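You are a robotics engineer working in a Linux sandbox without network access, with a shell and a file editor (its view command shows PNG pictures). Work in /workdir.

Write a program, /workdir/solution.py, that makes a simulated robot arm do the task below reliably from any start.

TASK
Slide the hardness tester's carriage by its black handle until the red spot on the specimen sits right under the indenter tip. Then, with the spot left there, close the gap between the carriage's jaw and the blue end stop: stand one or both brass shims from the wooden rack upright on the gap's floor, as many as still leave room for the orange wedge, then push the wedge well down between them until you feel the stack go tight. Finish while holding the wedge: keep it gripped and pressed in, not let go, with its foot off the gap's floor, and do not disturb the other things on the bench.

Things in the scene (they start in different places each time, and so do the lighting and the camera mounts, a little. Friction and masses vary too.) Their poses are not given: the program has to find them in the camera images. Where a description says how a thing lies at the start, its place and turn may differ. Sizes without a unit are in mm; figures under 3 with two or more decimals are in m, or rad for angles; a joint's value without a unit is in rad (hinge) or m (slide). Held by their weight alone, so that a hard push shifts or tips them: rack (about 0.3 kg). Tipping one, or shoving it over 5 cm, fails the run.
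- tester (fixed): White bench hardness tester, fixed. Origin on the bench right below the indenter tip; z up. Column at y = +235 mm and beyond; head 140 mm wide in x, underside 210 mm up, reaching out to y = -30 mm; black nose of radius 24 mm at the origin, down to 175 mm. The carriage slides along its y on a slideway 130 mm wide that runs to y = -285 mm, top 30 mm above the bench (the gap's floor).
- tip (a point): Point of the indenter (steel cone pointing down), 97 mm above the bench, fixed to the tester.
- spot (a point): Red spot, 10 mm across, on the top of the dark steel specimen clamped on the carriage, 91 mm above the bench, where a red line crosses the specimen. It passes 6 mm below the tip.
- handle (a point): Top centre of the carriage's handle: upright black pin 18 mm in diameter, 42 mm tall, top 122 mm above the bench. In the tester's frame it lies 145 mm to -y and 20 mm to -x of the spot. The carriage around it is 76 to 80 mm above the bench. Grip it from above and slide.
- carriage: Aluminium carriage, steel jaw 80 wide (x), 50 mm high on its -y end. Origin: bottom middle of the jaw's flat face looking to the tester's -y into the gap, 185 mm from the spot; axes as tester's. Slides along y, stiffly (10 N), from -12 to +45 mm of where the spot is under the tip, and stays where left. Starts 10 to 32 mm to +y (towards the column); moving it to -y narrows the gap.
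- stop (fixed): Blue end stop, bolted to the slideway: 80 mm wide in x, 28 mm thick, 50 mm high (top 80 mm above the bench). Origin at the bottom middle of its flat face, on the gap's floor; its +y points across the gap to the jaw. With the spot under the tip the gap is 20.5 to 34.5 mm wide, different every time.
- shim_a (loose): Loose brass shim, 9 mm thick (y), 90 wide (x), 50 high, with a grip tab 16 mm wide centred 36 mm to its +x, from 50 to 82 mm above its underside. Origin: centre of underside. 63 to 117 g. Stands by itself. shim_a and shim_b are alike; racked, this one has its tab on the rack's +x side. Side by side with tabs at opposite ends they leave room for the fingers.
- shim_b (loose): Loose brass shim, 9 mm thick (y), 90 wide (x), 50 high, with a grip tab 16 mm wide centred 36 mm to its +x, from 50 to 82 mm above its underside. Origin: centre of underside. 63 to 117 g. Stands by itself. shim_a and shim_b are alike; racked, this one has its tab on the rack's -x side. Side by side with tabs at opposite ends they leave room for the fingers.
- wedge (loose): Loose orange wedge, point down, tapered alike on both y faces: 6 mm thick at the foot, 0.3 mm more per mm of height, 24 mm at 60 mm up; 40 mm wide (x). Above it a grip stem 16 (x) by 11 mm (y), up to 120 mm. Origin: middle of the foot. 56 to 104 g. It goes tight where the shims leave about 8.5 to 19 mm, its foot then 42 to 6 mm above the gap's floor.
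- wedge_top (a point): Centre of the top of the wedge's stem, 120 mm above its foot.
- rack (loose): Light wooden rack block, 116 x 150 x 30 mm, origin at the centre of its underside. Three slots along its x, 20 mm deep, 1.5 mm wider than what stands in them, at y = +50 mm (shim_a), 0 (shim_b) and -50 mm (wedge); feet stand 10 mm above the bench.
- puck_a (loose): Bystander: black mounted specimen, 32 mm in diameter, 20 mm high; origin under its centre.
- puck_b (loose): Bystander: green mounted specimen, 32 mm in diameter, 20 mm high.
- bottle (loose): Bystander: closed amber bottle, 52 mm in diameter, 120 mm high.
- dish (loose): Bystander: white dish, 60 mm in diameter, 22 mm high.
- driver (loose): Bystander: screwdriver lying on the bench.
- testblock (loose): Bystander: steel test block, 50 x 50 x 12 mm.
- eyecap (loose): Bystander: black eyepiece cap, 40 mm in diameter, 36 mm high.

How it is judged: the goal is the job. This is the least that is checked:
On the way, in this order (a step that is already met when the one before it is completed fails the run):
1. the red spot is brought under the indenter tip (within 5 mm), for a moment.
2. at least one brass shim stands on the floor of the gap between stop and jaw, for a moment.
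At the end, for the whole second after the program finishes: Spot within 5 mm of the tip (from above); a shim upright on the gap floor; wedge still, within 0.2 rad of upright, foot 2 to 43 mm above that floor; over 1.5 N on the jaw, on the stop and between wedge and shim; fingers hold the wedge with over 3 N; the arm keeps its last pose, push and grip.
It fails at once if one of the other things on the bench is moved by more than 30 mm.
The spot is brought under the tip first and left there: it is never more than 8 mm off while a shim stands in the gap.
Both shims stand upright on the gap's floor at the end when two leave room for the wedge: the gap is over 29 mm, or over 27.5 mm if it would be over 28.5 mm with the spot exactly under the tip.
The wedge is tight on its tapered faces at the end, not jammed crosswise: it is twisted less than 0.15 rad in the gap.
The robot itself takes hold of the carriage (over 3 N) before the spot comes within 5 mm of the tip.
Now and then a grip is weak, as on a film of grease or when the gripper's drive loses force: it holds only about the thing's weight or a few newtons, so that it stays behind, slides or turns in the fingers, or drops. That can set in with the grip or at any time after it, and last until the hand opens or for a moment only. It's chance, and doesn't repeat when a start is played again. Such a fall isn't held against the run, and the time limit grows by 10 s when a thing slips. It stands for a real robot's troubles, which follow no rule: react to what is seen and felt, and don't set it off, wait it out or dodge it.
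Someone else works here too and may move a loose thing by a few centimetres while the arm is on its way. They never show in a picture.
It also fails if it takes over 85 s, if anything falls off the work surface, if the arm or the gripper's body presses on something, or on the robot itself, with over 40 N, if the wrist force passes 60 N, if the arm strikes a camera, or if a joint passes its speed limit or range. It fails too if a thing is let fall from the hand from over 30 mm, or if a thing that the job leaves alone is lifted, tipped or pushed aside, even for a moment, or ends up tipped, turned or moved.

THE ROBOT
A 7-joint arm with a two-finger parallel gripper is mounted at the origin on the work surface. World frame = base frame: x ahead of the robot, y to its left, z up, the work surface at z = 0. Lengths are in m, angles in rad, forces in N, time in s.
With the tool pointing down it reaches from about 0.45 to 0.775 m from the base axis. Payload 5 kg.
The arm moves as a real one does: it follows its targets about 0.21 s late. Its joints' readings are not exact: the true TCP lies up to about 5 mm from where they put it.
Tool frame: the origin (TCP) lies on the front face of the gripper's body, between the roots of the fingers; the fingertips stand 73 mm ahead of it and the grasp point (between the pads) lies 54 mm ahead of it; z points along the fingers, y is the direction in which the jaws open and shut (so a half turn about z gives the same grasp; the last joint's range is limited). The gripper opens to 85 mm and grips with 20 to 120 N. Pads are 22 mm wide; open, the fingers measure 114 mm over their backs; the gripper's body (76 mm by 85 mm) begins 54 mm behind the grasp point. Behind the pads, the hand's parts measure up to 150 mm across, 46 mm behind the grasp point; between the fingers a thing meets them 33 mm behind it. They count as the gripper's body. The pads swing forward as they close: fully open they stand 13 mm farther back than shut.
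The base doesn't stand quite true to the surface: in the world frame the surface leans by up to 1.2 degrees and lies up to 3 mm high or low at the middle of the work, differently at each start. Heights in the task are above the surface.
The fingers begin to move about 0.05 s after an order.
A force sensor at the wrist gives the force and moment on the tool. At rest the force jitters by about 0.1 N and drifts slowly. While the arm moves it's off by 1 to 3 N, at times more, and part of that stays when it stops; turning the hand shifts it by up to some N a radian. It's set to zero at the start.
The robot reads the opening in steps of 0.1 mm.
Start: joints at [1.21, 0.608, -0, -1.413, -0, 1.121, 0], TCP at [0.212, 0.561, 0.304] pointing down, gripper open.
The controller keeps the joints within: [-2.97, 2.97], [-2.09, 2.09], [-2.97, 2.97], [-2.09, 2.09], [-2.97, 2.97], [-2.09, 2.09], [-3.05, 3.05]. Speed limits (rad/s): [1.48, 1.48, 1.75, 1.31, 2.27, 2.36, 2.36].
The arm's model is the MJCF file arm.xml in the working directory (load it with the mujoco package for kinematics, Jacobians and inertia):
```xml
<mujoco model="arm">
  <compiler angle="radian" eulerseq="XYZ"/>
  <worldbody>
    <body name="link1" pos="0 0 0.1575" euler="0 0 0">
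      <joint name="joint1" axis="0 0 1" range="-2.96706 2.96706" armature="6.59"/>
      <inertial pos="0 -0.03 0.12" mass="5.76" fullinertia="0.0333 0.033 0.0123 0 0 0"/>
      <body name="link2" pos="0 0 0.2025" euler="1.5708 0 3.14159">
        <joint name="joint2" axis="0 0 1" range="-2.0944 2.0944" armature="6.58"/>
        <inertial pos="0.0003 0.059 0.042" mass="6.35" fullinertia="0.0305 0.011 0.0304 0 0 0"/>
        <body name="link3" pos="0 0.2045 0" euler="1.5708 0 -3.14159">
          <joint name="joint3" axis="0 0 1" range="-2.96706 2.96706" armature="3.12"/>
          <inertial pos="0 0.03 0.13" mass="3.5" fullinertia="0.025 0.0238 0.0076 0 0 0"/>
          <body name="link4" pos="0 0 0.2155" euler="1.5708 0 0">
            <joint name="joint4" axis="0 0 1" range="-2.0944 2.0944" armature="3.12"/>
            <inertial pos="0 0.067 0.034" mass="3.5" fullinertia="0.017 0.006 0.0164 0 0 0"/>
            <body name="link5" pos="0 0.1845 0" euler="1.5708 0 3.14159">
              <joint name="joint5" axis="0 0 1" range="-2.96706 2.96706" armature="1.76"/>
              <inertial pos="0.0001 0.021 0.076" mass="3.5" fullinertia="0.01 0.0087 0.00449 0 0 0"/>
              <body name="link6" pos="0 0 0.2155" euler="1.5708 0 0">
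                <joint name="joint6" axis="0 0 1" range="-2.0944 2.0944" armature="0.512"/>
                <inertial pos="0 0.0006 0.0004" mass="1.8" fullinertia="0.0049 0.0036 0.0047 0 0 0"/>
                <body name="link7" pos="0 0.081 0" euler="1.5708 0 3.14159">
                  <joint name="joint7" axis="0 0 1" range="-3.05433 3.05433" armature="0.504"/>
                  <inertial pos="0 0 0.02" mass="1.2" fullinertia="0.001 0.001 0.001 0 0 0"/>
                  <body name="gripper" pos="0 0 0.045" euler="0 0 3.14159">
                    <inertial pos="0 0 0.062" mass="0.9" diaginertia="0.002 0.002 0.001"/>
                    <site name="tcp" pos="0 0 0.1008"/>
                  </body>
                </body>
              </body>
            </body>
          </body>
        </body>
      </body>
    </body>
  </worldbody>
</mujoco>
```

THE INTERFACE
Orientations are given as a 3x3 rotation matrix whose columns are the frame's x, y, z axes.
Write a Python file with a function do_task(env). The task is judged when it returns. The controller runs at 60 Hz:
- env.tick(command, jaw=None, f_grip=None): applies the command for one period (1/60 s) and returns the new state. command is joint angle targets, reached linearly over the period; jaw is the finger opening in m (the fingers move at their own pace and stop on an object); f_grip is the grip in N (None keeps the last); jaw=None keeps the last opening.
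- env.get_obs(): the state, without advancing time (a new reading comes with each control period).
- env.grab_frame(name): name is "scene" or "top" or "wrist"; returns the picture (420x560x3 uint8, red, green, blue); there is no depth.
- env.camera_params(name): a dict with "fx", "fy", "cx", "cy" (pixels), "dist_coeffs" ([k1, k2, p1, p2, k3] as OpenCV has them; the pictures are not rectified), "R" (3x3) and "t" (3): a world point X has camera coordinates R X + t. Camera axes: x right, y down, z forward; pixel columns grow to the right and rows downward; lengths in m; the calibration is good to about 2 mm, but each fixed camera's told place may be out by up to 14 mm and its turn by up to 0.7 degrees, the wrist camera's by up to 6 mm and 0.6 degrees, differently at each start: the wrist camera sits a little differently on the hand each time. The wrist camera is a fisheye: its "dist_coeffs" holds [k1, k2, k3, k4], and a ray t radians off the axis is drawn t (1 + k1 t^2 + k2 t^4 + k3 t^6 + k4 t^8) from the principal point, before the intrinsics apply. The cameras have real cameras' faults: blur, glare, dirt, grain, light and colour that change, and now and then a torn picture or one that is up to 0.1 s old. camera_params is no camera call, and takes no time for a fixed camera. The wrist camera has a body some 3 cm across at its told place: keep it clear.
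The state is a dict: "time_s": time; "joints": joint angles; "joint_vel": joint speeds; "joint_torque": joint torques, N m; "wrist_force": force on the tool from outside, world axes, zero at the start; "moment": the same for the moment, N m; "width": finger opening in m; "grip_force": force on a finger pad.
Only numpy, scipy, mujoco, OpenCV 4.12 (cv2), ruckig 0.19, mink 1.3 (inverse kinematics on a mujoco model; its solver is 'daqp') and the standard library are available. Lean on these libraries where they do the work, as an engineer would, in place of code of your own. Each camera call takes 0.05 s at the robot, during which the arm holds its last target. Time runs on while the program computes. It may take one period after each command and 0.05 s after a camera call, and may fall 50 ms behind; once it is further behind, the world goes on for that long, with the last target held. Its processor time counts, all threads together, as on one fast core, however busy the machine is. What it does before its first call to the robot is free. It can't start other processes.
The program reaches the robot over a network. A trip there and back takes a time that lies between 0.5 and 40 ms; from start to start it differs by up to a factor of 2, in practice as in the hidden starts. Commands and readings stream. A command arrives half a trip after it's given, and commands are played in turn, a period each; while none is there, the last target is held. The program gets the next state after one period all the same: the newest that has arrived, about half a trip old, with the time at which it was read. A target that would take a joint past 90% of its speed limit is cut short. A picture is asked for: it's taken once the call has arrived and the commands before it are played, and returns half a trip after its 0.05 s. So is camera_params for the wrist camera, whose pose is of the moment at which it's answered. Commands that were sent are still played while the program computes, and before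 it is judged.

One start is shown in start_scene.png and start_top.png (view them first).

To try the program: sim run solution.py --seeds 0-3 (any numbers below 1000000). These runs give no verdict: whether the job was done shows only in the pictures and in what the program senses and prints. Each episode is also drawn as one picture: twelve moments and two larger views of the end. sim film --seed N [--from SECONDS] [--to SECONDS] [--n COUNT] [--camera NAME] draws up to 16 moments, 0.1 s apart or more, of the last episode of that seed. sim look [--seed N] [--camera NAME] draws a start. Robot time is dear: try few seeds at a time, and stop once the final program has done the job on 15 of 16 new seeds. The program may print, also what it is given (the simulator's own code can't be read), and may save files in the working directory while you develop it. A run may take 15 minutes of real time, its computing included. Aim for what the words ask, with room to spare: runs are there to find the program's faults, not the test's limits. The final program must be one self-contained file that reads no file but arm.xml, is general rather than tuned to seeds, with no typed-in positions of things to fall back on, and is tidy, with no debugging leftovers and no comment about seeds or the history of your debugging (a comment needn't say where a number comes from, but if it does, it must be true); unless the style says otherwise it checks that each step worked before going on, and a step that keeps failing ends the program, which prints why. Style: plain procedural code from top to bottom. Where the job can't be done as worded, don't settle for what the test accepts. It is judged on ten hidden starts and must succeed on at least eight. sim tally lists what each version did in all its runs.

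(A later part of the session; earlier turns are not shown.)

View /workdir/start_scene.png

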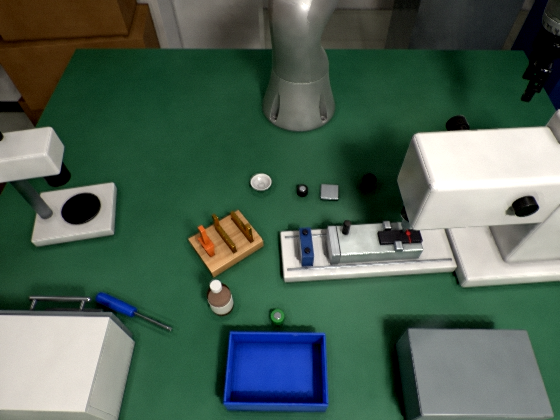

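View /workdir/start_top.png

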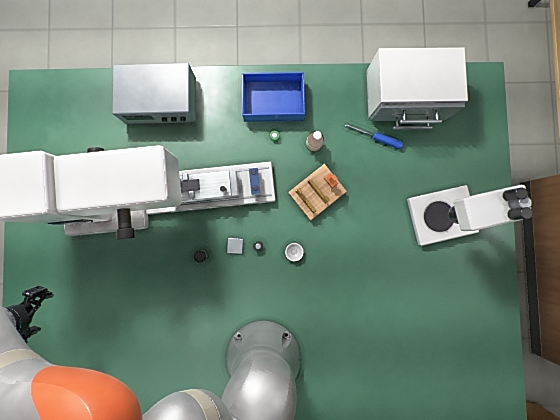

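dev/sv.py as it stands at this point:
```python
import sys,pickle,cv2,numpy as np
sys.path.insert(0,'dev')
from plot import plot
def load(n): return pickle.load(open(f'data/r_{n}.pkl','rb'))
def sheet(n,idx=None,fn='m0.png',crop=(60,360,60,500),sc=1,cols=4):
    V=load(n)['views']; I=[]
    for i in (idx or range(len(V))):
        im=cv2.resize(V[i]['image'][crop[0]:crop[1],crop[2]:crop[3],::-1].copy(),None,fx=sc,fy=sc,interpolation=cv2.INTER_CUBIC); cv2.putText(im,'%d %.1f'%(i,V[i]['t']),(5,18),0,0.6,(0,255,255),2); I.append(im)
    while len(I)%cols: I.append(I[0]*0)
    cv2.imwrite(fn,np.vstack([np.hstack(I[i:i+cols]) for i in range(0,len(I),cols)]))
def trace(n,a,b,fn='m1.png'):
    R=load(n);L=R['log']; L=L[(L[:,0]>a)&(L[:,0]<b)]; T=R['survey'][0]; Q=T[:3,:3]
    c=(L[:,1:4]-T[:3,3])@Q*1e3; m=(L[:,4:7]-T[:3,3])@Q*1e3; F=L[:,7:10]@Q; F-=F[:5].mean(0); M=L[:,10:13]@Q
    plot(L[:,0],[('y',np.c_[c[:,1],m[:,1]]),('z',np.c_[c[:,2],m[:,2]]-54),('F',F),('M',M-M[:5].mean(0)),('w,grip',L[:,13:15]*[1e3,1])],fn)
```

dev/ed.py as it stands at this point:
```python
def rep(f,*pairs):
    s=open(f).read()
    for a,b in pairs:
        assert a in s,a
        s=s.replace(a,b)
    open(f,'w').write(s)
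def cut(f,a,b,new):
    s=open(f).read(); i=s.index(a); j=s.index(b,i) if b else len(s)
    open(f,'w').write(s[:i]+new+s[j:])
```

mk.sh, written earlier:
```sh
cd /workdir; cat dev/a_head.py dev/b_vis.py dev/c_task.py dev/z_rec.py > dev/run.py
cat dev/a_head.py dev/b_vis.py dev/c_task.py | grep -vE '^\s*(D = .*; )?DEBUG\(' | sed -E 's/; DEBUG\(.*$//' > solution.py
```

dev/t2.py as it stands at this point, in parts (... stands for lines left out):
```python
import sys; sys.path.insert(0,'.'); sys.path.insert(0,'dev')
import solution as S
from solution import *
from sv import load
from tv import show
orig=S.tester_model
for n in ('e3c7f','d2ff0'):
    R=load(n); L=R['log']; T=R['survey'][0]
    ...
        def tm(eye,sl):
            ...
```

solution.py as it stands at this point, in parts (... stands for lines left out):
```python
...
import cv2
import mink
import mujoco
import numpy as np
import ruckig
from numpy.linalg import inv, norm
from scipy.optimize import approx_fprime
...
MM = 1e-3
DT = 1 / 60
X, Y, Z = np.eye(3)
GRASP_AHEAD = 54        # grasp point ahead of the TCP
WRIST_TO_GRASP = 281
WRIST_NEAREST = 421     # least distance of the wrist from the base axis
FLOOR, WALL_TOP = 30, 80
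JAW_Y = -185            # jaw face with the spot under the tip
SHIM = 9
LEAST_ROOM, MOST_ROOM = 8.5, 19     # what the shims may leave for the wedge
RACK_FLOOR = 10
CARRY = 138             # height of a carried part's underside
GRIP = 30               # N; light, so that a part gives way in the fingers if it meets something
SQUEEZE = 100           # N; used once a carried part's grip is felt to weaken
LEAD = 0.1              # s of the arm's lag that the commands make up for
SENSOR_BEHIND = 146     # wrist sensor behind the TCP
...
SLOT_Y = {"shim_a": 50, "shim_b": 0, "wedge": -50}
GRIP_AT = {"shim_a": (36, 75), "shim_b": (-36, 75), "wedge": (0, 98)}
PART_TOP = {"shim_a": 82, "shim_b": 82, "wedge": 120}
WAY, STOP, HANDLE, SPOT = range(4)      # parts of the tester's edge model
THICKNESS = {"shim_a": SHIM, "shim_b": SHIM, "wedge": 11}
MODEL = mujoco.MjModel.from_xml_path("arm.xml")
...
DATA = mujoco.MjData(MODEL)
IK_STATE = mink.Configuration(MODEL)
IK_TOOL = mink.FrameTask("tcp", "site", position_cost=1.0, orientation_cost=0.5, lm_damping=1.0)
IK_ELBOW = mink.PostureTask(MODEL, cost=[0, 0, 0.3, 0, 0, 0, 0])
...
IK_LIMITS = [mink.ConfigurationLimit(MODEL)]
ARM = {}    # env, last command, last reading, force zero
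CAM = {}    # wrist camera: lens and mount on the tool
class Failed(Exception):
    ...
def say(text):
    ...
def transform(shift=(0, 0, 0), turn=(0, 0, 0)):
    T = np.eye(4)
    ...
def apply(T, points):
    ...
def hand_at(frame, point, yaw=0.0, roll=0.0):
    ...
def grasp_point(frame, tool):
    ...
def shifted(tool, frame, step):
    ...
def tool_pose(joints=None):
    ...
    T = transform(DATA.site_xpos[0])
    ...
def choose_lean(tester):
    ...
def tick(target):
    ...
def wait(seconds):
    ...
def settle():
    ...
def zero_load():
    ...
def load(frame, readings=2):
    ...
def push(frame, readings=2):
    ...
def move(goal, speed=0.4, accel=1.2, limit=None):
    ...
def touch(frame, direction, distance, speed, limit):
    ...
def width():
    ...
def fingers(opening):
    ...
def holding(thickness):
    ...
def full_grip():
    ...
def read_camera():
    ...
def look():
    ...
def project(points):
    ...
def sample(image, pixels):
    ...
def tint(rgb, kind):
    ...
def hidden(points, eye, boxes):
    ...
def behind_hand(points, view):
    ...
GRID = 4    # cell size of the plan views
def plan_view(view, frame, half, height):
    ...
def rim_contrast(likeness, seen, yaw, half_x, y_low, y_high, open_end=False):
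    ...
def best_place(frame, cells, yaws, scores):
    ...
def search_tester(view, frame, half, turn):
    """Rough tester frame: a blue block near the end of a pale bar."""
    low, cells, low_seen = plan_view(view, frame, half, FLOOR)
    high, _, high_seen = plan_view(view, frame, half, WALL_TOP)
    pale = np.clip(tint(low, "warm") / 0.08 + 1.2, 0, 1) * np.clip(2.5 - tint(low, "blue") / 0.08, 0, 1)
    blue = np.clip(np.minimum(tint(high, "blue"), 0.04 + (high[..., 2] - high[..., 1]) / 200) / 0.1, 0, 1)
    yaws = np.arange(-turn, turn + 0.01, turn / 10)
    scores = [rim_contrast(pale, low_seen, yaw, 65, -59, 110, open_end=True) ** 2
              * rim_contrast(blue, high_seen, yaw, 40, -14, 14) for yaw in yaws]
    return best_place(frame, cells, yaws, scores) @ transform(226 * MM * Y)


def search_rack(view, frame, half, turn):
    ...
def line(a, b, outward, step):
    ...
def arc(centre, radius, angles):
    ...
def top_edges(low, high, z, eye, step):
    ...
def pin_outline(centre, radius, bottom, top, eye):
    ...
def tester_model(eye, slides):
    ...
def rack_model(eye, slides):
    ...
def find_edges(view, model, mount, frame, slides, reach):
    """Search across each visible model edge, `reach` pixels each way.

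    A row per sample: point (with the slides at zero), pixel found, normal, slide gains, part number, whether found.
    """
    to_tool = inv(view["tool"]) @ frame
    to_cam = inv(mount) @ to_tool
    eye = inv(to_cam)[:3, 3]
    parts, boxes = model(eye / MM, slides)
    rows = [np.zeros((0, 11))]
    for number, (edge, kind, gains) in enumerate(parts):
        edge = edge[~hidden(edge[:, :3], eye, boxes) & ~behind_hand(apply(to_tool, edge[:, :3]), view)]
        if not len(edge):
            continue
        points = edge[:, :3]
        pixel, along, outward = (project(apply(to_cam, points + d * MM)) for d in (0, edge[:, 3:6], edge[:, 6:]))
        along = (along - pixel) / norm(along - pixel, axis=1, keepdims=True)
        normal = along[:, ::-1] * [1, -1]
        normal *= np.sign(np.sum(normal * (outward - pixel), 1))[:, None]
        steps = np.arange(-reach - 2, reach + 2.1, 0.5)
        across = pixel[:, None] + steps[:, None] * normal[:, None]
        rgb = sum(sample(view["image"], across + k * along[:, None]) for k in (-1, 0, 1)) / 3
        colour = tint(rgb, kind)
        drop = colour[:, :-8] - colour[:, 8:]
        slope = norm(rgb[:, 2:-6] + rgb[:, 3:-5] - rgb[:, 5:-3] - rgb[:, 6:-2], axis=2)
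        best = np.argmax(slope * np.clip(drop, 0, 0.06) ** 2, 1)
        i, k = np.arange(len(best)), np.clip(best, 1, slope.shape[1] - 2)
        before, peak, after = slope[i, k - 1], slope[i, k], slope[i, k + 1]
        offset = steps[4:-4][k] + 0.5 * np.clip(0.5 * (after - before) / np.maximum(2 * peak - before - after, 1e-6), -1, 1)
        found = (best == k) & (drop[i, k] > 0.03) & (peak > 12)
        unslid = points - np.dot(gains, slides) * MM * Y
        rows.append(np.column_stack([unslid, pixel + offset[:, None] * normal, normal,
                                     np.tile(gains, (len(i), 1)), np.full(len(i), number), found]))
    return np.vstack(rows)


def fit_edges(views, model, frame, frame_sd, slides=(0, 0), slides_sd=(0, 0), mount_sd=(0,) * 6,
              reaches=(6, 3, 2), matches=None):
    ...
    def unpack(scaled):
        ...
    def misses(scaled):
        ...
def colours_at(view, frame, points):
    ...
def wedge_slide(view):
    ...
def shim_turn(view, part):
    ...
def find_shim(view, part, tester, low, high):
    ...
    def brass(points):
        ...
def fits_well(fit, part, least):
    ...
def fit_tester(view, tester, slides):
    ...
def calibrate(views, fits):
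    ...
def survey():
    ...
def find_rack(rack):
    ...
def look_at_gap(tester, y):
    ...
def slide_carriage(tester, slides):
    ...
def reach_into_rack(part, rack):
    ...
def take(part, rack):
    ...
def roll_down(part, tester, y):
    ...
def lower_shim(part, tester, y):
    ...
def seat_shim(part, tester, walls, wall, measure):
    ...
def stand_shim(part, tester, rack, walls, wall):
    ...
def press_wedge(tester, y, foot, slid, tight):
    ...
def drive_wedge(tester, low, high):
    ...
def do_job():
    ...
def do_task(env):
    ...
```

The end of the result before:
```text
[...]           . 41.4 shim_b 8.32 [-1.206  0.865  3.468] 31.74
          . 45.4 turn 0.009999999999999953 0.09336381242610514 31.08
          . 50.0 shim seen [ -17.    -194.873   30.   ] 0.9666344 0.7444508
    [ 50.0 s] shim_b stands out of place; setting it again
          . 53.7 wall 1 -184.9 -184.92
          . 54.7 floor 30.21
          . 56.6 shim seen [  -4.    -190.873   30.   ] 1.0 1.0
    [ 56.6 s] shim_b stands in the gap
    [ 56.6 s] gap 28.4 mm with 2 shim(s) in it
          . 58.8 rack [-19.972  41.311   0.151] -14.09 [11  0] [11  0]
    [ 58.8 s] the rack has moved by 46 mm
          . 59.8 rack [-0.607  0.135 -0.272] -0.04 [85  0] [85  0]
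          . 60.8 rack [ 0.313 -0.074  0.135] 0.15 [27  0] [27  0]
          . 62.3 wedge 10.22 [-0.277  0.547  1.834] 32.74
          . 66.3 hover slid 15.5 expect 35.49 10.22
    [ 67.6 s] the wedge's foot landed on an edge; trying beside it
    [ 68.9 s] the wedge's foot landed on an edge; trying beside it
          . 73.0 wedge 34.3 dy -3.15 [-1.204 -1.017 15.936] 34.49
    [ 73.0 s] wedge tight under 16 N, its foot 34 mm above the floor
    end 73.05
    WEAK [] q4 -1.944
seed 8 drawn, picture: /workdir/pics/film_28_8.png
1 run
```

```bash
cd /workdir; cat solution.py | sed -n '1,215p'; awk 'length>120{print FILENAME": "FNR}' solution.py
```

```bash
cd /workdir; cat solution.py | sed -n '420,$p'
```

```bash
cd /workdir; cat > dev/t5.py <<'E'
import sys,glob; sys.path.insert(0,'.'); sys.path.insert(0,'dev')
from solution import *
from sv import load
I=[]
for n in ('85af6','973c8','901ce','3fb10','81fa1','d0afc','e82a3','e9901'):
    R=load(n); CAM.update(R['cam']); T=R['survey'][0]; v=R['views'][-1]
    C=inv(v['tool']@CAM['mount'])@T; P=project(apply(C,np.array([[0,0,97],[0,0,175.],[0,0,91]])*MM)); c=P[0].round().astype(int)-[45,22]
    im=cv2.resize(v['image'][c[1]:c[1]+55,c[0]:c[0]+65,::-1].copy(),None,fx=7,fy=7,interpolation=cv2.INTER_CUBIC); im=(255*(im/255)**0.6).astype('u1')
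    Q=((P-c+.5)*7).astype(int); cv2.line(im,tuple(Q[0]),tuple(Q[1]),(0,255,255),1); cv2.circle(im,tuple(Q[2]),2,(255,255,0),-1); I.append(im)
cv2.imwrite('m0.png',np.vstack([np.hstack(I[:4]),np.hstack(I[4:])]))
E
python dev/t5.py
```

View /workdir/m0.png

```text
"""Hardness tester: slide the spot under the tip, shim the gap and wedge it tight.

Everything is located with the wrist camera by fitting the parts' known edges to the
pictures; the walls and floor of the gap are then confirmed by touch.
Frames are 4x4 matrices in metres. Sizes of parts, and places within a frame, are in mm.
"""
import cv2
import mink
import mujoco
import numpy as np
import ruckig
from numpy.linalg import inv, norm
from scipy.optimize import approx_fprime

cv2.setNumThreads(1)

MM = 1e-3
DT = 1 / 60
X, Y, Z = np.eye(3)

GRASP_AHEAD = 54        # grasp point ahead of the TCP
WRIST_TO_GRASP = 281
WRIST_NEAREST = 421     # least distance of the wrist from the base axis
FLOOR, WALL_TOP = 30, 80
JAW_Y = -185            # jaw face with the spot under the tip
SHIM = 9
LEAST_ROOM, MOST_ROOM = 8.5, 19     # what the shims may leave for the wedge
RACK_FLOOR = 10
CARRY = 138             # height of a carried part's underside
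GRIP = 30               # N; light, so that a part gives way in the fingers if it meets something
SQUEEZE = 100           # N; used once a carried part's grip is felt to weaken
LEAD = 0.1              # s of the arm's lag that the commands make up for
SENSOR_BEHIND = 146     # wrist sensor behind the TCP
# Where each part stands along the rack, and where it is gripped (x, z from its origin).
SLOT_Y = {"shim_a": 50, "shim_b": 0, "wedge": -50}
GRIP_AT = {"shim_a": (36, 75), "shim_b": (-36, 75), "wedge": (0, 98)}
PART_TOP = {"shim_a": 82, "shim_b": 82, "wedge": 120}
WAY, STOP, HANDLE, SPOT = range(4)      # parts of the tester's edge model
THICKNESS = {"shim_a": SHIM, "shim_b": SHIM, "wedge": 11}

MODEL = mujoco.MjModel.from_xml_path("arm.xml")
MODEL.jnt_range[:] *= 0.992
MODEL.jnt_range[3, 1] = -0.35       # never stretch the elbow straight
DATA = mujoco.MjData(MODEL)
IK_STATE = mink.Configuration(MODEL)
IK_TOOL = mink.FrameTask("tcp", "site", position_cost=1.0, orientation_cost=0.5, lm_damping=1.0)
IK_ELBOW = mink.PostureTask(MODEL, cost=[0, 0, 0.3, 0, 0, 0, 0])
IK_ELBOW.set_target(np.zeros(7))
IK_LIMITS = [mink.ConfigurationLimit(MODEL)]

ARM = {}    # env, last command, last reading, force zero
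CAM = {}    # wrist camera: lens and mount on the tool


class Failed(Exception):
    """A step could not be done."""


def say(text):
    print(f"[{ARM['obs']['time_s']:5.1f} s] {text}")


# ---------------------------------------------------------------- frames

def transform(shift=(0, 0, 0), turn=(0, 0, 0)):
    T = np.eye(4)
    T[:3, :3] = cv2.Rodrigues(np.array(turn, float))[0]
    T[:3, 3] = shift
    return T


def apply(T, points):
    return points @ T[:3, :3].T + T[:3, 3]


def hand_at(frame, point, yaw=0.0, roll=0.0):
    """Tool pose that points down `frame`, but for the hand's lean, with the grasp point at `point`."""
    return (frame @ transform(np.array(point) * MM, ARM["lean"] * Y) @ transform(turn=yaw * Z) @ transform(turn=roll * X)
            @ transform(GRASP_AHEAD * MM * Z, np.pi * X))


def grasp_point(frame, tool):
    return apply(inv(frame) @ tool, GRASP_AHEAD * MM * Z) / MM


def shifted(tool, frame, step):
    """`tool` moved by `step` along the axes of `frame`."""
    return transform(frame[:3, :3] @ step * MM) @ tool


# ---------------------------------------------------------------- arm

def tool_pose(joints=None):
    DATA.qpos[:] = ARM["obs"]["joints"] if joints is None else joints
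    mujoco.mj_kinematics(MODEL, DATA)
    T = transform(DATA.site_xpos[0])
    T[:3, :3] = DATA.site_xmat[0].reshape(3, 3)
    return T


def choose_lean(tester):
    """The elbow cannot fold enough to reach a near tester straight down; then the hand leans about its jaw axis."""
    nearest = apply(tester, np.array([-50, -220, 0]) * MM)[:2]
    outward = tester[:2, 0] @ nearest / norm(nearest)
    ARM["lean"] = np.clip((WRIST_NEAREST - norm(nearest) / MM) / (WRIST_TO_GRASP * outward), 0, 0.35)


def tick(target):
    before = IK_STATE.q.copy()
    IK_TOOL.set_target(mink.SE3.from_matrix(target))
    for _ in range(2):
        step = mink.solve_ik(IK_STATE, [IK_TOOL, IK_ELBOW], 1.0, "daqp", damping=1e-5, limits=IK_LIMITS)
        IK_STATE.integrate_inplace(step, 1.0)
    command = np.clip(IK_STATE.q + LEAD * (IK_STATE.q - before) / DT, *MODEL.jnt_range.T)
    obs = ARM["env"].tick(command, jaw=ARM["jaw"] * MM, f_grip=ARM["grip"])
    ARM.update(target=target, obs=obs, loads=ARM["loads"][-11:] + [[obs["wrist_force"], obs["moment"]]])
    if ARM["carrying"] and ARM["grip"] == GRIP and not full_grip():
        ARM["grip"] = SQUEEZE
        say("the grip has weakened; squeezing harder")


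def wait(seconds):
    for _ in range(round(seconds / DT)):
        tick(ARM["target"])


def settle():
    for _ in range(40):
        tick(ARM["target"])
        if norm(tool_pose()[:3, 3] - tool_pose(IK_STATE.q)[:3, 3]) < 0.15 * MM and max(abs(ARM["obs"]["joint_vel"])) < 0.03:
            return


def zero_load():
    settle()
    wait(0.1)
    ARM["zero"] = np.mean(ARM["loads"][-6:], axis=0)


def load(frame, readings=2):
    """Force and moment on the tool since the last zeroing, in the axes of `frame`."""
    return (np.mean(ARM["loads"][-readings:], axis=0) - ARM["zero"]) @ frame[:3, :3]


def push(frame, readings=2):
    """The force on the tool; its y part comes from the moment, which is far less noisy."""
    force, moment = load(frame, readings)
    return np.array([force[0], moment[0] / ((SENSOR_BEHIND + 100) * MM), force[2]])


def move(goal, speed=0.4, accel=1.2, limit=None):
    """Straight move. With a force `limit`, backs off and returns False if it hits something."""
    start = ARM["target"]
    shift = goal[:3, 3] - start[:3, 3]
    turn = cv2.Rodrigues(goal[:3, :3] @ start[:3, :3].T)[0].ravel()
    length = max(norm(shift), 0.25 * norm(turn), 1e-6)
    plan, path = ruckig.InputParameter(1), ruckig.Trajectory(1)
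    plan.target_position, plan.max_velocity = [length], [speed]
    plan.max_acceleration, plan.max_jerk = [accel], [12.0]
    ruckig.Ruckig(1).calculate(plan, path)
    for t in np.arange(DT, path.duration + DT, DT):
        s = path.at_time(min(t, path.duration))[0][0] / length
        target = transform(turn=s * turn) @ start
        target[:3, 3] = start[:3, 3] + s * shift
        tick(target)
        if limit and norm(load(np.eye(4))[0]) > limit:
            tick(transform(-1 * MM * shift / length) @ tool_pose())
            settle()
            return False
    return True


def touch(frame, direction, distance, speed, limit):
    """Creep along `direction` until something pushes back; the grasp point there, or None."""
    start, origin = ARM["target"], grasp_point(frame, tool_pose(IK_STATE.q))
    for gone in np.arange(0, distance + 0.3 * speed, speed * DT):
        tick(shifted(start, frame, direction * min(gone, distance)))
        if -push(frame) @ direction > limit:
            here = grasp_point(frame, tool_pose())
            tick(shifted(start, frame, direction * ((here - origin) @ direction)))
            return here
    return None


def width():
    return ARM["obs"]["width"] / MM


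def fingers(opening):
    """Open or close the fingers and wait until they stop."""
    ARM.update(jaw=opening, grip=GRIP, carrying=False)
    widths = []
    while len(widths) < 14 or (np.ptp(widths[-6:]) > 0.25 and len(widths) < 120):
        tick(ARM["target"])
        widths.append(width())


def holding(thickness):
    return -4 < width() - thickness < 2


def full_grip():
    return ARM["obs"]["grip_force"] > 0.8 * GRIP


# ---------------------------------------------------------------- camera

def read_camera():
    told = ARM["env"].camera_params("wrist")
    world_to_cam = transform(told["t"])
    world_to_cam[:3, :3] = told["R"]
    CAM.update(k=told["dist_coeffs"], f=np.array([told["fx"], told["fy"]]),
               c=np.array([told["cx"], told["cy"]]), mount=inv(world_to_cam @ tool_pose()))


solution.py: 78
solution.py: 130
solution.py: 417
solution.py: 601
```

```text
        rows.append(np.column_stack([unslid, pixel + offset[:, None] * normal, normal,
                                     np.tile(gains, (len(i), 1)), np.full(len(i), number), found]))
    return np.vstack(rows)


def fit_edges(views, model, frame, frame_sd, slides=(0, 0), slides_sd=(0, 0), mount_sd=(0,) * 6,
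              reaches=(6, 3, 2), matches=None):
    """Refine whatever has a non-zero spread (`*_sd`), starting from `matches` if there are any.

    Glare makes parts look a little fatter or thinner, so each part's swell (pixels) is fitted too.
    """
    spread = np.r_[mount_sd, frame_sd, slides_sd, (0.1, 0.2, 0.5, 0.5)]
    from_world = np.array([inv(view["tool"]) for view in views])

    def unpack(scaled):
        x = np.zeros(len(spread))
        x[spread > 0] = scaled * spread[spread > 0]
        return (CAM["mount"] @ transform(x[:3] * MM, x[3:6]), frame @ transform(x[6:9] * MM, x[9:12]),
                slides + x[12:14], x[14:])

    def misses(scaled):
        mount, placed, slid, swell = unpack(scaled)
        to_cam = (inv(mount) @ from_world @ placed)[in_view]
        points = found[:, :3] + np.outer(found[:, 7:9] @ slid, Y) * MM
        pixels = project(np.einsum("nij,nj->ni", to_cam[:, :3, :3], points) + to_cam[:, :3, 3])
        return np.sum((pixels - found[:, 3:5]) * found[:, 5:7], 1) + swell[part]

    scaled = np.zeros(np.count_nonzero(spread))
    for stage, reach in enumerate(reaches):
        if stage or matches is None:
            matches = [find_edges(view, model, *unpack(scaled)[:3], reach) for view in views]
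        rows = np.vstack(matches)
        found = rows[rows[:, 10] > 0]
        part = found[:, 9].astype(int)
        in_view = np.repeat(np.arange(len(views)), [int(m[:, 10].sum()) for m in matches])
        miss = misses(scaled)
        slope = approx_fprime(scaled, misses, 1e-4).reshape(len(miss), len(scaled))
        step = np.zeros(len(scaled))
        for tolerance in reach * np.array([4, 1, 0.5, 0.25, 0.25, 0.25, 0.25]):
            weighted = slope.T / (1 + ((miss + slope @ step) / tolerance) ** 2)
            step = -np.linalg.solve(weighted @ slope + np.eye(len(step)), weighted @ miss + scaled)
        scaled = scaled + step
    mount, placed, slid, _ = unpack(scaled)
    return {"frame": placed, "slides": slid, "mount": mount, "matches": matches,
            "fitting": np.bincount(part[abs(misses(scaled)) < 1], minlength=4),
            "sought": np.bincount(rows[:, 9].astype(int), minlength=4)}


# ---------------------------------------------------------------- shims and wedge in the picture

def colours_at(view, frame, points):
    """The picture's colours where it shows these points (a 2-D array of them) of `frame`."""
    return sample(view["image"], project(apply(inv(view["tool"] @ CAM["mount"]) @ frame, points * MM)))


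def wedge_slide(view):
    """How far the wedge has slid out of the fingers, from where the top of its stem is seen."""
    slides = np.arange(-10, 44, 0.5)
    wedge = view["tool"] @ inv(hand_at(np.eye(4), (0, 0, GRIP_AT["wedge"][1])))
    points = np.array([[(-8, y, PART_TOP["wedge"] - slide) for slide in slides] for y in (-2, 0, 2)])
    rgb = colours_at(view, wedge, points).mean(0)
    past, stem = rgb[:-8], rgb[8:]
    warmer = np.minimum(tint(stem, "warm"), 0.04) - np.maximum(tint(past, "warm"), -0.02)
    return slides[np.argmax(warmer * norm(stem - past, axis=1)) + 4]


def shim_turn(view, part):
    """How far (rad) the shim has swung down in the fingers, from where its end is seen."""
    x, z = GRIP_AT[part]
    upright = view["tool"] @ inv(hand_at(np.eye(4), (0, 0, 0)))
    corner = np.array([45 - x, 0, (0 if x > 0 else 50) - z])        # the corner that ends its outline
    turns = np.arange(-0.12, 0.9, 0.01)
    points = np.array([[apply(transform(turn=-np.sign(x) * t * Y), corner + y * Y) for t in turns] for y in (-2, 0, 2)])
    yellow = np.sign(x) * np.clip(tint(colours_at(view, upright, points).mean(0), "yellow"), 0, 0.12)
    drop = np.convolve(yellow, [-1] * 6 + [1] * 6, "valid")
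    return turns[np.argmax(drop) + 6]


def find_shim(view, part, tester, low, high):
    """Where (x, y) the shim stands upright between `low` and `high` in the gap, or None."""
    side = np.sign(GRIP_AT[part][0])
    along = np.linspace(-41, 23, 9)
    top = [(x, y, 50) for x in along for y in (-3, 3)] + [(x, y, 82) for x in (32, 40) for y in (-2, 2)]
    ends = [(x, 0, z) for x, z in ((-43, 50), (42, 82))]
    past_ends = [(x, 0, z) for x, z in ((-48, 50), (47, 82))]
    beside = [(x, y, 50) for x in along for y in (-7, 7)]
    places = np.array([(x, y, FLOOR) for x in range(-50, 51) for y in np.arange(low + 3.5, high - 3.5, 0.5)])

    def brass(points):
        rgb = colours_at(view, tester, places[:, None] + np.array(points) * [side, 1, 1])
        return np.clip(tint(rgb, "yellow") / 0.06, 0, 1).mean(1)

    on_top, at_ends = brass(top), brass(ends) - brass(past_ends)
    best = np.argmax(on_top + 0.5 * (at_ends - brass(beside)))
    return places[best, :2] if on_top[best] > 0.6 and at_ends[best] > 0.4 else None


# ---------------------------------------------------------------- finding the tester and the rack

def fits_well(fit, part, least):
    return fit["fitting"][part] >= max(least, 0.5 * fit["sought"][part])


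def fit_tester(view, tester, slides):
    """The tester as it appears in one close picture."""
    rough = search_tester(view, tester @ transform(-226 * MM * Y), 160, 0.2)
    return fit_edges([view], tester_model, rough, (10, 10, 4, 0.01, 0.01, 0.05), slides, (8, 6), reaches=(10, 5, 2))


def calibrate(views, fits):
    """Fit the tester and the camera's mount together to pictures taken with the hand turned differently."""
    return fit_edges(views, tester_model, fits[0]["frame"], (10, 10, 8, 0.02, 0.02, 0.05), fits[0]["slides"], (8, 6),
                     (5, 5, 5, 0.008, 0.008, 0.008), reaches=(3, 3, 2), matches=[fit["matches"][0] for fit in fits])


def survey():
    """Returns the tester's frame, its slides (spot offset, stop face) and a rough rack frame."""
    world = np.eye(4)
    move(hand_at(world, (190, 470, 470), yaw=1.0), speed=0.5, accel=1.5)     # up and over the tester's head
    move(hand_at(world, (450, 0, 440)), speed=0.45, accel=1.5)
    for vantage in ((470, -50, 340), (540, -20, 380), (430, -100, 380)):
        move(hand_at(world, vantage))
        overview = look()
        middle = transform((0.55, -0.08, 0))
        tester, slides = search_tester(overview, middle, 300, 0.7), (21, -212.5)
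        rack = search_rack(overview, middle, 340, 1.5)
        choose_lean(tester)
        views, fits = [], []
        for point, yaw, roll in (((-35, -205, 175), 0, 0), ((20, -165, 175), -1.9, 0), ((-35, -170, 170), 0, 0.35)):
            move(hand_at(tester, point - 100 * ARM["lean"] * X, yaw, roll))
            views.append(look())
            fits.append(fit_tester(views[-1], tester, slides))
            tester, slides = fits[0]["frame"], fits[0]["slides"]
            if not (fits_well(fits[0], WAY, 25) and fits_well(fits[0], STOP, 10)):
                break
        else:
            fit = calibrate(views, fits)
            if fits_well(fit, WAY, 80) and fits_well(fit, STOP, 30) and fit["fitting"][HANDLE] >= 10:
                tester, CAM["mount"] = fit["frame"], fit["mount"]
                choose_lean(tester)
                rack = inv(tester) @ rack
                rack = tester @ transform(rack[:3, 3] * (X + Y), np.arctan2(rack[1, 0], rack[0, 0]) * Z)
                return tester, fit["slides"], rack
        say("the tester was not seen clearly; looking again")
    raise Failed("the tester could not be located")


def find_rack(rack):
    """Where the rack is now, seen from where the hand is, or None."""
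    view = look()
    fit = fit_edges([view], rack_model, search_rack(view, rack, 180, 0.42), (5, 5, 2, 0, 0, 0.05))
    return fit["frame"] if fits_well(fit, 0, 8) else None


# ---------------------------------------------------------------- the carriage

def look_at_gap(tester, y):
    """A picture from straight above this y of the slideway."""
    move(hand_at(tester, (-35 - 100 * ARM["lean"], y + 16, 180)))
    return look()


def slide_carriage(tester, slides):
    """Bring the spot under the tip. Returns the y of the gap's walls: stop, jaw."""
    spot, stop = slides
    for _ in range(3):
        ARM["jaw"] = 40
        move(hand_at(tester, (-20, spot - 145, 150)))
        zero_load()
        if not move(hand_at(tester, (-20, spot - 145, 112)), speed=0.08, limit=10):
            raise Failed("the hand met something on its way down to the handle")
        settle()
        fingers(0)
        if holding(18):
            give = 0.9 * np.sign(spot)      # the arm and fingers yield under the carriage's drag
            move(hand_at(tester, (-20, -145 - give, 112)), speed=0.035, accel=0.2, limit=35)
            wait(0.35)
            spot = grasp_point(tester, tool_pose())[1] + 145
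        fingers(40)
        move(shifted(ARM["target"], tester, 35 * Z))
        view = look_at_gap(tester, -205)
        fit = fit_edges([view], tester_model, tester, (1, 1, 0.5, 0, 0, 0.002), (spot, stop), (6, 0.3), reaches=(10, 4, 2))
        spot = fit["slides"][0]
        if fit["fitting"][HANDLE] + fit["fitting"][SPOT] >= 5 and abs(spot) < 1.5:
            say(f"spot under the tip, {spot:+.1f} mm off")
            return [stop, JAW_Y + spot]
        say(f"spot seems {spot:+.1f} mm off; sliding again")
    raise Failed("the spot could not be brought under the tip")


# ---------------------------------------------------------------- taking a part from the rack

def reach_into_rack(part, rack):
    """Lower the open hand around the part, following the rack if it has moved. Returns the rack's frame."""
    x, z = GRIP_AT[part]
    ARM.update(jaw=45, carrying=False)
    for _ in range(5):
        move(hand_at(rack, (-35 - 125 * ARM["lean"], SLOT_Y[part], 175)))       # camera over the rack
        seen = find_rack(rack)
        if seen is None:
            move(hand_at(rack, (-60, 0, 260)))
            rack = search_rack(look(), rack, 260, 0.9)
            continue
        rack, moved = seen, norm(seen[:3, 3] - rack[:3, 3]) / MM
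        if moved > 20:
            say(f"the rack has moved by {moved:.0f} mm")
            continue
        move(hand_at(rack, (x, SLOT_Y[part], RACK_FLOOR + PART_TOP[part] + 26)))
        seen = find_rack(rack)
        if seen is not None and np.all(abs(inv(rack) @ seen)[:2, 3] < np.array([14, 3]) * MM):
            zero_load()
            if move(hand_at(rack, (x, SLOT_Y[part], RACK_FLOOR + z)), speed=0.06, limit=8):
                return rack
        move(hand_at(rack, (x, SLOT_Y[part], 175)))
    raise Failed(f"could not get the fingers around {part} in the rack")


def take(part, rack):
    """Lift the part out of the rack. Returns whether it came, and the rack's frame."""
    x, z = GRIP_AT[part]
    for _ in range(3):
        rack = reach_into_rack(part, rack)
        seated = ARM["target"]
        for tries_left in (2, 1, 0):
            zero_load()
            fingers(0)
            if not holding(THICKNESS[part]):
                say(f"{part} is not in the rack")
                fingers(45)
                move(hand_at(rack, (x, SLOT_Y[part], 175)))
                return False, rack
            firm = touch(rack, -Z, 1.5, 3, 6) is not None       # a weak grip slides before it can press this hard
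            if firm or not tries_left:
                move(shifted(seated, rack, 10 * Z), speed=0.06, accel=0.5)      # the foot is still in its slot
                if full_grip() or not tries_left:
                    break
                zero_load()
                touch(rack, -Z, 9, 12, 3)
            say(f"the grip on {part} is weak; gripping it again")
            fingers(30)
            move(seated, speed=0.05)
        ARM["carrying"] = True
        move(hand_at(rack, (x, SLOT_Y[part], CARRY + z)), accel=0.9)
        wait(0.15)
        if holding(THICKNESS[part]):
            return True, rack
        say(f"{part} slipped out as it was lifted")
    return False, rack


# ---------------------------------------------------------------- shims

def roll_down(part, tester, y):
    """Set down a shim that has turned in the fingers: drag its low corner on the floor until it is level."""
    x, z = GRIP_AT[part]
    side, reach = np.sign(x), abs(x) + 45
    radius, level = np.hypot(reach, z), np.arctan2(reach, z)
    start = x - side * 1.15 * (reach - radius * np.sin(0.17))
    move(hand_at(tester, (start, y, FLOOR + radius + 18)))
    zero_load()
    hit = touch(tester, -Z, 18, 10, 2)
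    longer = 0 if hit is None else max(hit[2] - FLOOR - radius * np.cos(0.17), 0)
    for angle in np.arange(0.17, level, 0.25 * DT):
        tick(hand_at(tester, (x - side * 1.15 * (reach - radius * np.sin(angle)), y,
                              FLOOR + radius * np.cos(angle) + 2 + longer * (level - angle) / (level - 0.17))))
        if push(tester)[2] > 18:
            tick(tool_pose())
            break
    settle()
    move(shifted(ARM["target"], tester, 3 * Z))


def lower_shim(part, tester, y):
    """Bring the held shim down into the gap, to just over the floor."""
    x, z = GRIP_AT[part]
    move(hand_at(tester, (x, y, CARRY + z)), accel=0.9)
    move(hand_at(tester, (x, y, WALL_TOP + 6 + z)))
    level = shim_turn(look(), part) < 0.09
    zero_load()
    if not holding(SHIM):
        return
    if level and move(hand_at(tester, (x, y, FLOOR + 3.5 + z)), speed=0.06, accel=0.4, limit=5):
        settle()
        if push(tester)[2] < 2:
            return
    say(f"{part} has turned in the fingers; rolling it down onto the floor")
    move(hand_at(tester, (x, y, WALL_TOP + 6 + z)))
    roll_down(part, tester, y)


def seat_shim(part, tester, walls, wall, measure):
    """Set the held shim on the floor against wall 0 (stop) or 1 (jaw), correcting `walls` by touch.

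    With `measure` it touches the opposite wall first. Returns whether the floor was felt.
    """
    x = GRIP_AT[part][0]
    height = grasp_point(tester, ARM["target"])[2]
    for w in (1 - wall, wall) if measure else (wall,):
        towards = 2 * w - 1
        move(hand_at(tester, (x, walls[w] - towards * (SHIM / 2 + 2), height)), speed=0.06)
        zero_load()
        hit = touch(tester, towards * Y, 4.5, 4, 1.0)
        if hit is not None and holding(SHIM) and full_grip():
            felt = hit[1] + towards * (SHIM / 2 - 0.1)
            if abs(felt - walls[w]) < 1.3:      # further from what was seen, it was not the wall
                walls[w] = felt
    move(hand_at(tester, (x, walls[wall] - towards * (SHIM / 2 + 0.15), height)))
    zero_load()
    hit = touch(tester, -Z, 7, 5, 1.5)
    wait(0.1)
    return hit is not None


def stand_shim(part, tester, rack, walls, wall):
    """Stand the shim in the gap against a wall. Returns whether it stands there, and the rack's frame."""
    x, z = GRIP_AT[part]
    low = walls[0] + SHIM * wall
    taken, rack = take(part, rack)
    if not taken:
        return False, rack
    lower_shim(part, tester, (low + walls[1]) / 2)
    for _ in range(3):
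        close_call = wall == 0 and abs(walls[1] - walls[0] - 2 * SHIM - LEAST_ROOM) < 1.5
        felt = holding(SHIM) and seat_shim(part, tester, walls, wall, close_call)
        fingers(28)
        move(shifted(ARM["target"], tester, 30 * Z))
        wanted = walls[wall] - (2 * wall - 1) * SHIM / 2
        place = find_shim(look_at_gap(tester, wanted), part, tester, low, walls[1])
        if place is None and not felt:
            say(f"{part} has fallen and does not stand in the gap")
            return False, rack
        if place is None or abs(place[0]) < 6 and abs(place[1] - wanted) < (2.5 if felt else 1):
            say(f"{part} stands in the gap")
            return True, rack
        say(f"{part} stands out of place; setting it again")
        move(hand_at(tester, (place[0] + x, place[1], FLOOR + z + 35)))
        zero_load()
        move(hand_at(tester, (place[0] + x, place[1], FLOOR + z)), speed=0.04, limit=8)
        fingers(0)
        move(shifted(ARM["target"], tester, 3 * Z))
    raise Failed(f"{part} would not stay against its wall")


# ---------------------------------------------------------------- wedge

def press_wedge(tester, y, foot, slid, tight):
    """Push the wedge down, yielding sideways, until it resists. Returns its y and its foot's height.

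    The stack should go tight with the foot at `tight`; the wedge has slid `slid` out of the fingers.
    """
    lowest, resisted = max(tight - 9, 3) - max(slid, 0), 0
    for _ in range(round(10 / DT)):
        force = push(tester)
        if force[2] > (2.5 if foot > 46 else 7) or resisted > 3 or foot < lowest or not holding(THICKNESS["wedge"]):
            break
        step = (0 if abs(force[1]) > 2.5 else 22 if tight + 8 < foot < 47 else 6) * DT
        resisted = resisted + step if force[2] > 3 else 0
        foot -= step
        y += np.clip(0.5 * force[1], -3, 3) * DT
        tick(hand_at(tester, (0, y, FLOOR + foot + slid + GRIP_AT["wedge"][1])))
    return y, foot


def drive_wedge(tester, low, high):
    """Push the held wedge into the slot between `low` and `high` until the stack is tight."""
    z = GRIP_AT["wedge"][1]
    middle, tight = (low + high) / 2, 50 - (high - low - 6) / 0.3
    move(hand_at(tester, (0, middle, CARRY + z)), accel=0.9)
    move(hand_at(tester, (0, middle, WALL_TOP + 35 + z)))
    slid = wedge_slide(look())
    if not holding(THICKNESS["wedge"]):
        raise Failed("the wedge fell out of the fingers")
    for offset in (0, 1.5, -1.5, 3, -3):
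        move(hand_at(tester, (0, middle + offset, WALL_TOP + 4 + z + slid)), speed=0.1)
        zero_load()
        y, foot = press_wedge(tester, middle + offset, 54, slid, tight)
        if foot < 46 or not holding(THICKNESS["wedge"]):
            break
        say("the wedge's foot landed on an edge; trying beside it")
        move(shifted(ARM["target"], tester, 5 * Z))
    else:
        raise Failed("the wedge did not find the slot")
    for _ in range(4):
        wait(0.5)
        force = push(tester, 8)[2]
        if holding(THICKNESS["wedge"]) and full_grip() and force > 5 and abs(foot - tight) < 8 and foot < 43:
            say(f"wedge tight under {force:.0f} N, its foot {foot:.0f} mm above the floor")
            return
        say("the wedge is not firmly in at the expected depth; gripping it again")
        fingers(40)
        move(hand_at(tester, (0, y, FLOOR + tight + z)), speed=0.05)
        zero_load()
        fingers(0)
        if not holding(THICKNESS["wedge"]):
            raise Failed("the wedge is not in the slot")
        y, foot = press_wedge(tester, y, tight, 0, tight)
    raise Failed("the stack did not go tight")


# ---------------------------------------------------------------- the job

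def do_job():
    read_camera()
    tester, slides, rack = survey()
    walls = slide_carriage(tester, slides)

    placed = 0
    for part in ("shim_a", "shim_b"):
        if placed and walls[1] - walls[0] - 2 * SHIM < LEAST_ROOM:
            break
        stands, rack = stand_shim(part, tester, rack, walls, placed)
        placed += stands
    gap = walls[1] - walls[0]
    say(f"gap {gap:.1f} mm with {placed} shim(s) in it")
    if placed < 2 and gap - (placed + 1) * SHIM >= LEAST_ROOM:
        if gap - placed * SHIM > MOST_ROOM:
            raise Failed("a shim was lost, and without it the wedge cannot go tight")
        say("a shim was lost; the wedge can still go tight without it")

    taken, rack = take("wedge", rack)
    if not taken:
        raise Failed("the wedge could not be taken from the rack")
    drive_wedge(tester, walls[0] + SHIM, walls[1] - SHIM * (placed - 1))


def do_task(env):
    obs = env.get_obs()
    ARM.update(env=env, obs=obs, lean=0.0, carrying=False, jaw=85, grip=GRIP, loads=[])
    ARM["target"] = tool_pose()
    IK_STATE.update(obs["joints"])
    try:
        do_job()
    except Failed as reason:
        say(f"giving up: {reason}")
```

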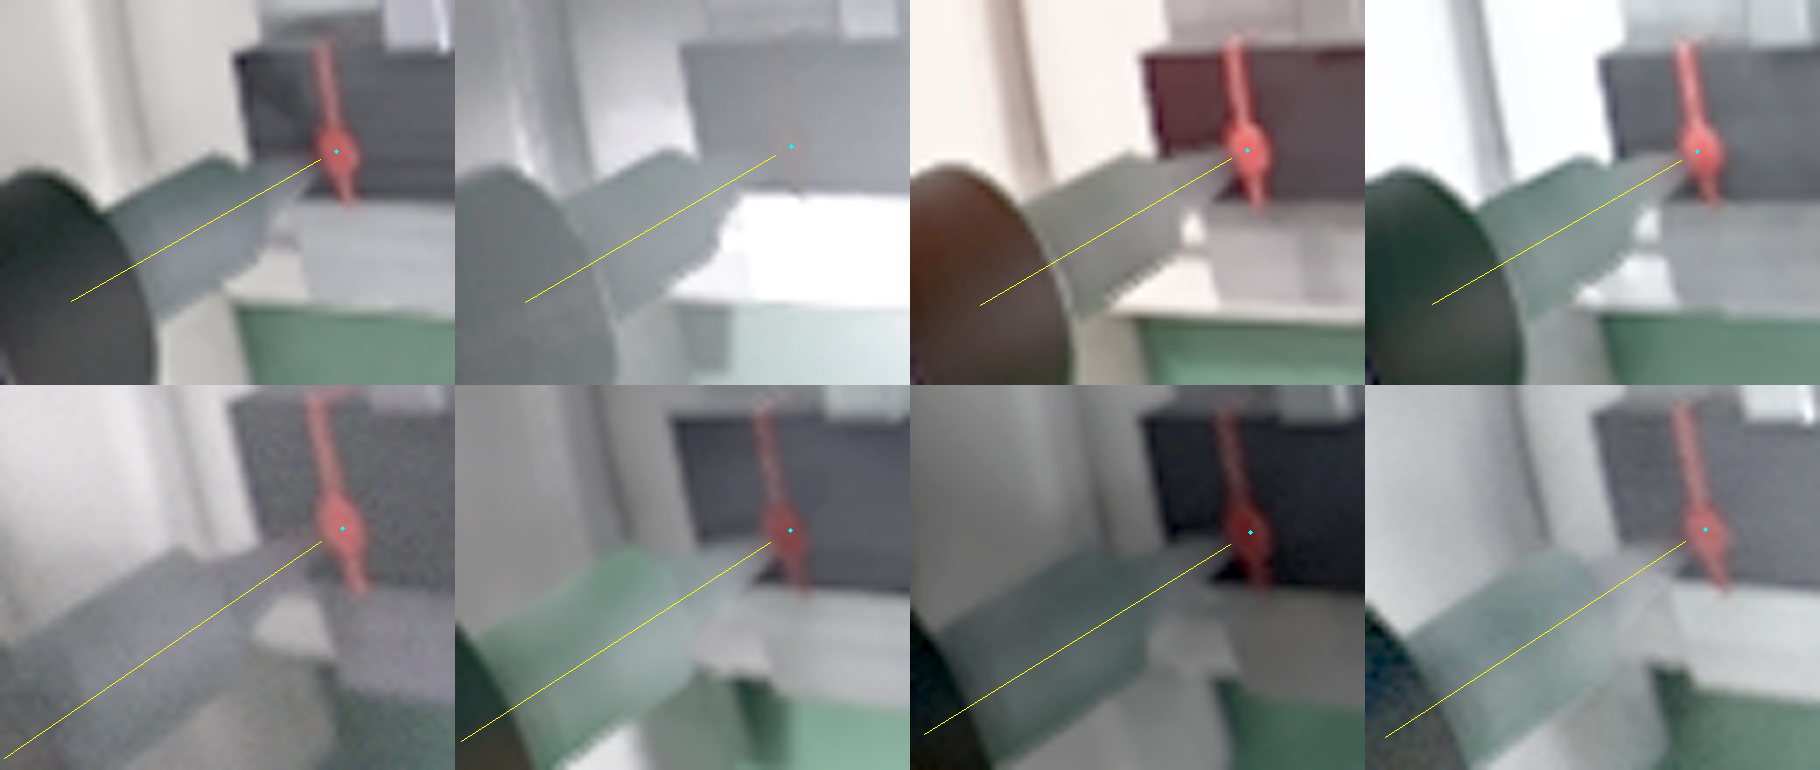

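```bash
cd /workdir; python - <<'E'
import sys; sys.path.insert(0,'dev')
from ed import *
cut('dev/a_head.py','GRASP_AHEAD = 54','MODEL = ','''# The arm
GRASP_AHEAD = 54        # grasp point ahead of the TCP
WRIST_TO_GRASP = 281
WRIST_NEAREST = 421     # least distance of the wrist from the base axis
SENSOR_LEVER = 246      # from the wrist sensor to where a held part touches the gap's walls
LEAD = 0.1              # s of the arm's lag that the commands make up for
GRIP = 30               # N; light, so that a part gives way in the fingers if it meets something
SQUEEZE = 100           # N; used once a carried part's grip is felt to weaken

# The tester, in its own frame
FLOOR, WALL_TOP = 30, 80
JAW_Y = -185                        # jaw face with the spot under the tip
MID_SLIDES = (21, JAW_Y - 27.5)     # middles of the ranges of the spot's offset and the stop's face
MID_STOP_Y = MID_SLIDES[1] - 14     # middle of the stop's block
WAY, STOP, HANDLE, SPOT = range(4)  # parts of its edge model

# The loose parts
SHIM = 9
LEAST_ROOM, MOST_ROOM = 8.5, 19     # what the shims may leave for the wedge
RACK_FLOOR = 10
CARRY = 138                         # height of a carried part's underside
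SLOT_Y = {"shim_a": 50, "shim_b": 0, "wedge": -50}
GRIP_AT = {"shim_a": (36, 75), "shim_b": (-36, 75), "wedge": (0, 98)}       # x, z from the part's origin
PART_TOP = {"shim_a": 82, "shim_b": 82, "wedge": 120}
THICKNESS = {"shim_a": SHIM, "shim_b": SHIM, "wedge": 11}                   # where it is gripped

''')
rep('dev/a_head.py',('((SENSOR_BEHIND + 100) * MM)','(SENSOR_LEVER * MM)'),
('''ARM["lean"] * Y) @ transform(turn=yaw * Z) @ transform(turn=roll * X)
            @ transform(GRASP''','''ARM["lean"] * Y) @ transform(turn=yaw * Z)
            @ transform(turn=roll * X) @ transform(GRASP'''),
('''        if norm(tool_pose()[:3, 3] - tool_pose(IK_STATE.q)[:3, 3]) < 0.15 * MM and max''','''        behind = norm(tool_pose()[:3, 3] - tool_pose(IK_STATE.q)[:3, 3]) / MM
        if behind < 0.15 and max'''),
('ARM = {}    # env, last command, last reading, force zero','ARM = {}    # env, last command and readings, force zero, lean of the hand'))
rep('dev/b_vis.py',('transform(226 * MM * Y)','transform(-MID_STOP_Y * MM * Y)'),
('''        offset = steps[4:-4][k] + 0.5 * np.clip(0.5 * (after - before) / np.maximum(2 * peak - before - after, 1e-6), -1, 1)
''','''        vertex = 0.5 * (after - before) / np.maximum(2 * peak - before - after, 1e-6)
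        offset = steps[4:-4][k] + 0.5 * np.clip(vertex, -1, 1)
'''))
rep('dev/c_task.py',('transform(-226 * MM * Y)','transform(MID_STOP_Y * MM * Y)'),('(21, -212.5)','MID_SLIDES'),
('''        middle = transform((0.55, -0.08, 0))
''','''        middle = transform((0.55, -0.08, 0))        # of the area searched
'''),
('''        if not move(hand_at(tester, (-20, spot - 145, 112)), speed=0.08, limit=10):
            raise Failed("the hand met something on its way down to the handle")
        settle()
        fingers(0)
''','''        if move(hand_at(tester, (-20, spot - 145, 112)), speed=0.08, limit=10):
            settle()
            fingers(0)
'''),
('''(spot, stop), (6, 0.3), reaches=(10, 4, 2))''','''(spot, stop), (6, 0.3),
                        reaches=(10, 4, 2))'''),
('''    start = x - side * 1.15 * (reach - radius * np.sin(0.17))
    move(hand_at(tester, (start, y, FLOOR + radius + 18)))''','''    hanging = 0.17      # the corner's angle from straight below the fingers when the shim hangs freely
    drag = 1.15         # the hand outruns the arc about the corner, so that floor friction helps it turn
    move(hand_at(tester, (x - side * drag * (reach - radius * np.sin(hanging)), y, FLOOR + radius + 18)))'''),
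('''    longer = 0 if hit is None else max(hit[2] - FLOOR - radius * np.cos(0.17), 0)
    DEBUG("roll", hit, longer)
    for angle in np.arange(0.17, level, 0.25 * DT):
        tick(hand_at(tester, (x - side * 1.15 * (reach - radius * np.sin(angle)), y,
                              FLOOR + radius * np.cos(angle) + 2 + longer * (level - angle) / (level - 0.17))))''','''    slid = 0 if hit is None else max(hit[2] - FLOOR - radius * np.cos(hanging), 0)
    for angle in np.arange(hanging, level, 0.25 * DT):
        height = FLOOR + 2 + radius * np.cos(angle) + slid * (level - angle) / (level - hanging)
        tick(hand_at(tester, (x - side * drag * (reach - radius * np.sin(angle)), y, height)))'''))
E
sh dev/mk.sh; awk 'length>120{print FILENAME": "FNR}' solution.py; grep -n 'DEBUG\|seed' solution.py; python -c "import solution"; md5sum solution.py; sim run solution.py --seeds 200-207
```

```text
fe51f805686e692c29cf24b79944588f  solution.py
seed 200: ran (49.48 s, 0.17 s of it while the program computed)
  peaks (forces smoothed over 0.04 s; joint_speed as a share of its limit): {'wrist_N': 16.78, 'joint_speed': 0.89}
  printed:
    [ 14.8 s] spot under the tip, +0.2 mm off
    [ 33.4 s] shim_a stands in the gap
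    [ 33.4 s] gap 26.1 mm with 1 shim(s) in it
    [ 48.1 s] wedge tight under 17 N, its foot 9 mm above the floor
seed 201: ran (58.02 s, 0.12 s of it while the program computed)
  peaks (forces smoothed over 0.04 s; joint_speed as a share of its limit): {'wrist_N': 12.99, 'joint_speed': 0.86}
  printed:
    [ 15.1 s] spot under the tip, +0.4 mm off
    [ 30.2 s] shim_a stands in the gap
    [ 43.8 s] shim_b stands in the gap
    [ 43.8 s] gap 26.8 mm with 2 shim(s) in it
    [ 56.7 s] wedge tight under 13 N, its foot 37 mm above the floor
seed 202: ran (55.8 s, 0.11 s of it while the program computed)
  peaks (forces smoothed over 0.04 s; joint_speed as a share of its limit): {'wrist_N': 18.53, 'joint_speed': 0.89}
  printed:
    [ 14.7 s] spot under the tip, -0.2 mm off
    [ 28.3 s] shim_a stands in the gap
    [ 41.8 s] shim_b stands in the gap
    [ 41.8 s] gap 28.8 mm with 2 shim(s) in it
    [ 54.5 s] wedge tight under 16 N, its foot 32 mm above the floor
seed 203: ran (49.14 s, 0.16 s of it while the program computed)
  peaks (forces smoothed over 0.04 s; joint_speed as a share of its limit): {'wrist_N': 14.27, 'joint_speed': 0.89}
  printed:
    [ 15.0 s] spot under the tip, +0.1 mm off
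    [ 28.9 s] shim_a stands in the gap
    [ 28.9 s] gap 21.7 mm with 1 shim(s) in it
    [ 34.4 s] the grip has weakened; squeezing harder
    [ 35.3 s] wedge slipped out as it was lifted
    [ 47.8 s] wedge tight under 15 N, its foot 26 mm above the floor
seed 204: ran (56.33 s, 0.16 s of it while the program computed)
  peaks (forces smoothed over 0.04 s; joint_speed as a share of its limit): {'wrist_N': 14.11, 'joint_speed': 0.88}
  printed:
    [ 15.1 s] spot under the tip, +0.4 mm off
    [ 28.5 s] shim_a stands in the gap
    [ 41.6 s] shim_b stands in the gap
    [ 41.6 s] gap 32.5 mm with 2 shim(s) in it
    [ 55.0 s] wedge tight under 14 N, its foot 18 mm above the floor
seed 205: ran (55.95 s, 0.17 s of it while the program computed)
  peaks (forces smoothed over 0.04 s; joint_speed as a share of its limit): {'wrist_N': 20.7, 'joint_speed': 0.89}
  printed:
    [ 15.0 s] spot under the tip, +0.2 mm off
    [ 28.3 s] shim_a stands in the gap
    [ 41.5 s] shim_b stands in the gap
    [ 41.5 s] gap 32.2 mm with 2 shim(s) in it
    [ 54.6 s] wedge tight under 15 N, its foot 20 mm above the floor
seed 206: ran (59.51 s, 0.11 s of it while the program computed)
  peaks (forces smoothed over 0.04 s; joint_speed as a share of its limit): {'wrist_N': 20.64, 'joint_speed': 0.89}
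  printed:
    [ 15.3 s] spot under the tip, +0.2 mm off
    [ 29.6 s] shim_a stands in the gap
    [ 43.9 s] shim_b stands in the gap
    [ 43.9 s] gap 33.2 mm with 2 shim(s) in it
    [ 58.2 s] wedge tight under 16 N, its foot 15 mm above the floor
seed 207: ran (66.28 s, 0.17 s of it while the program computed)
  peaks (forces smoothed over 0.04 s; joint_speed as a share of its limit): {'wrist_N': 19.9, 'joint_speed': 0.89}
  printed:
    [ 14.9 s] spot under the tip, -0.2 mm off
    [ 24.4 s] shim_a has turned in the fingers; rolling it down onto the floor
    [ 37.1 s] shim_a stands in the gap
    [ 50.5 s] shim_b stands in the gap
    [ 50.5 s] gap 27.5 mm with 2 shim(s) in it
    [ 55.9 s] the grip on wedge is weak; gripping it again
    [ 65.0 s] wedge tight under 15 N, its foot 35 mm above the floor
seed 200 drawn, picture: /workdir/pics/film_36_200.png
seed 201 drawn, picture: /workdir/pics/film_36_201.png
seed 202 drawn, picture: /workdir/pics/film_36_202.png
seed 203 drawn, picture: /workdir/pics/film_36_203.png
seed 204 drawn, picture: /workdir/pics/film_36_204.png
seed 205 drawn, picture: /workdir/pics/film_36_205.png
seed 206 drawn, picture: /workdir/pics/film_36_206.png
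seed 207 drawn, picture: /workdir/pics/film_36_207.png
8 run
```

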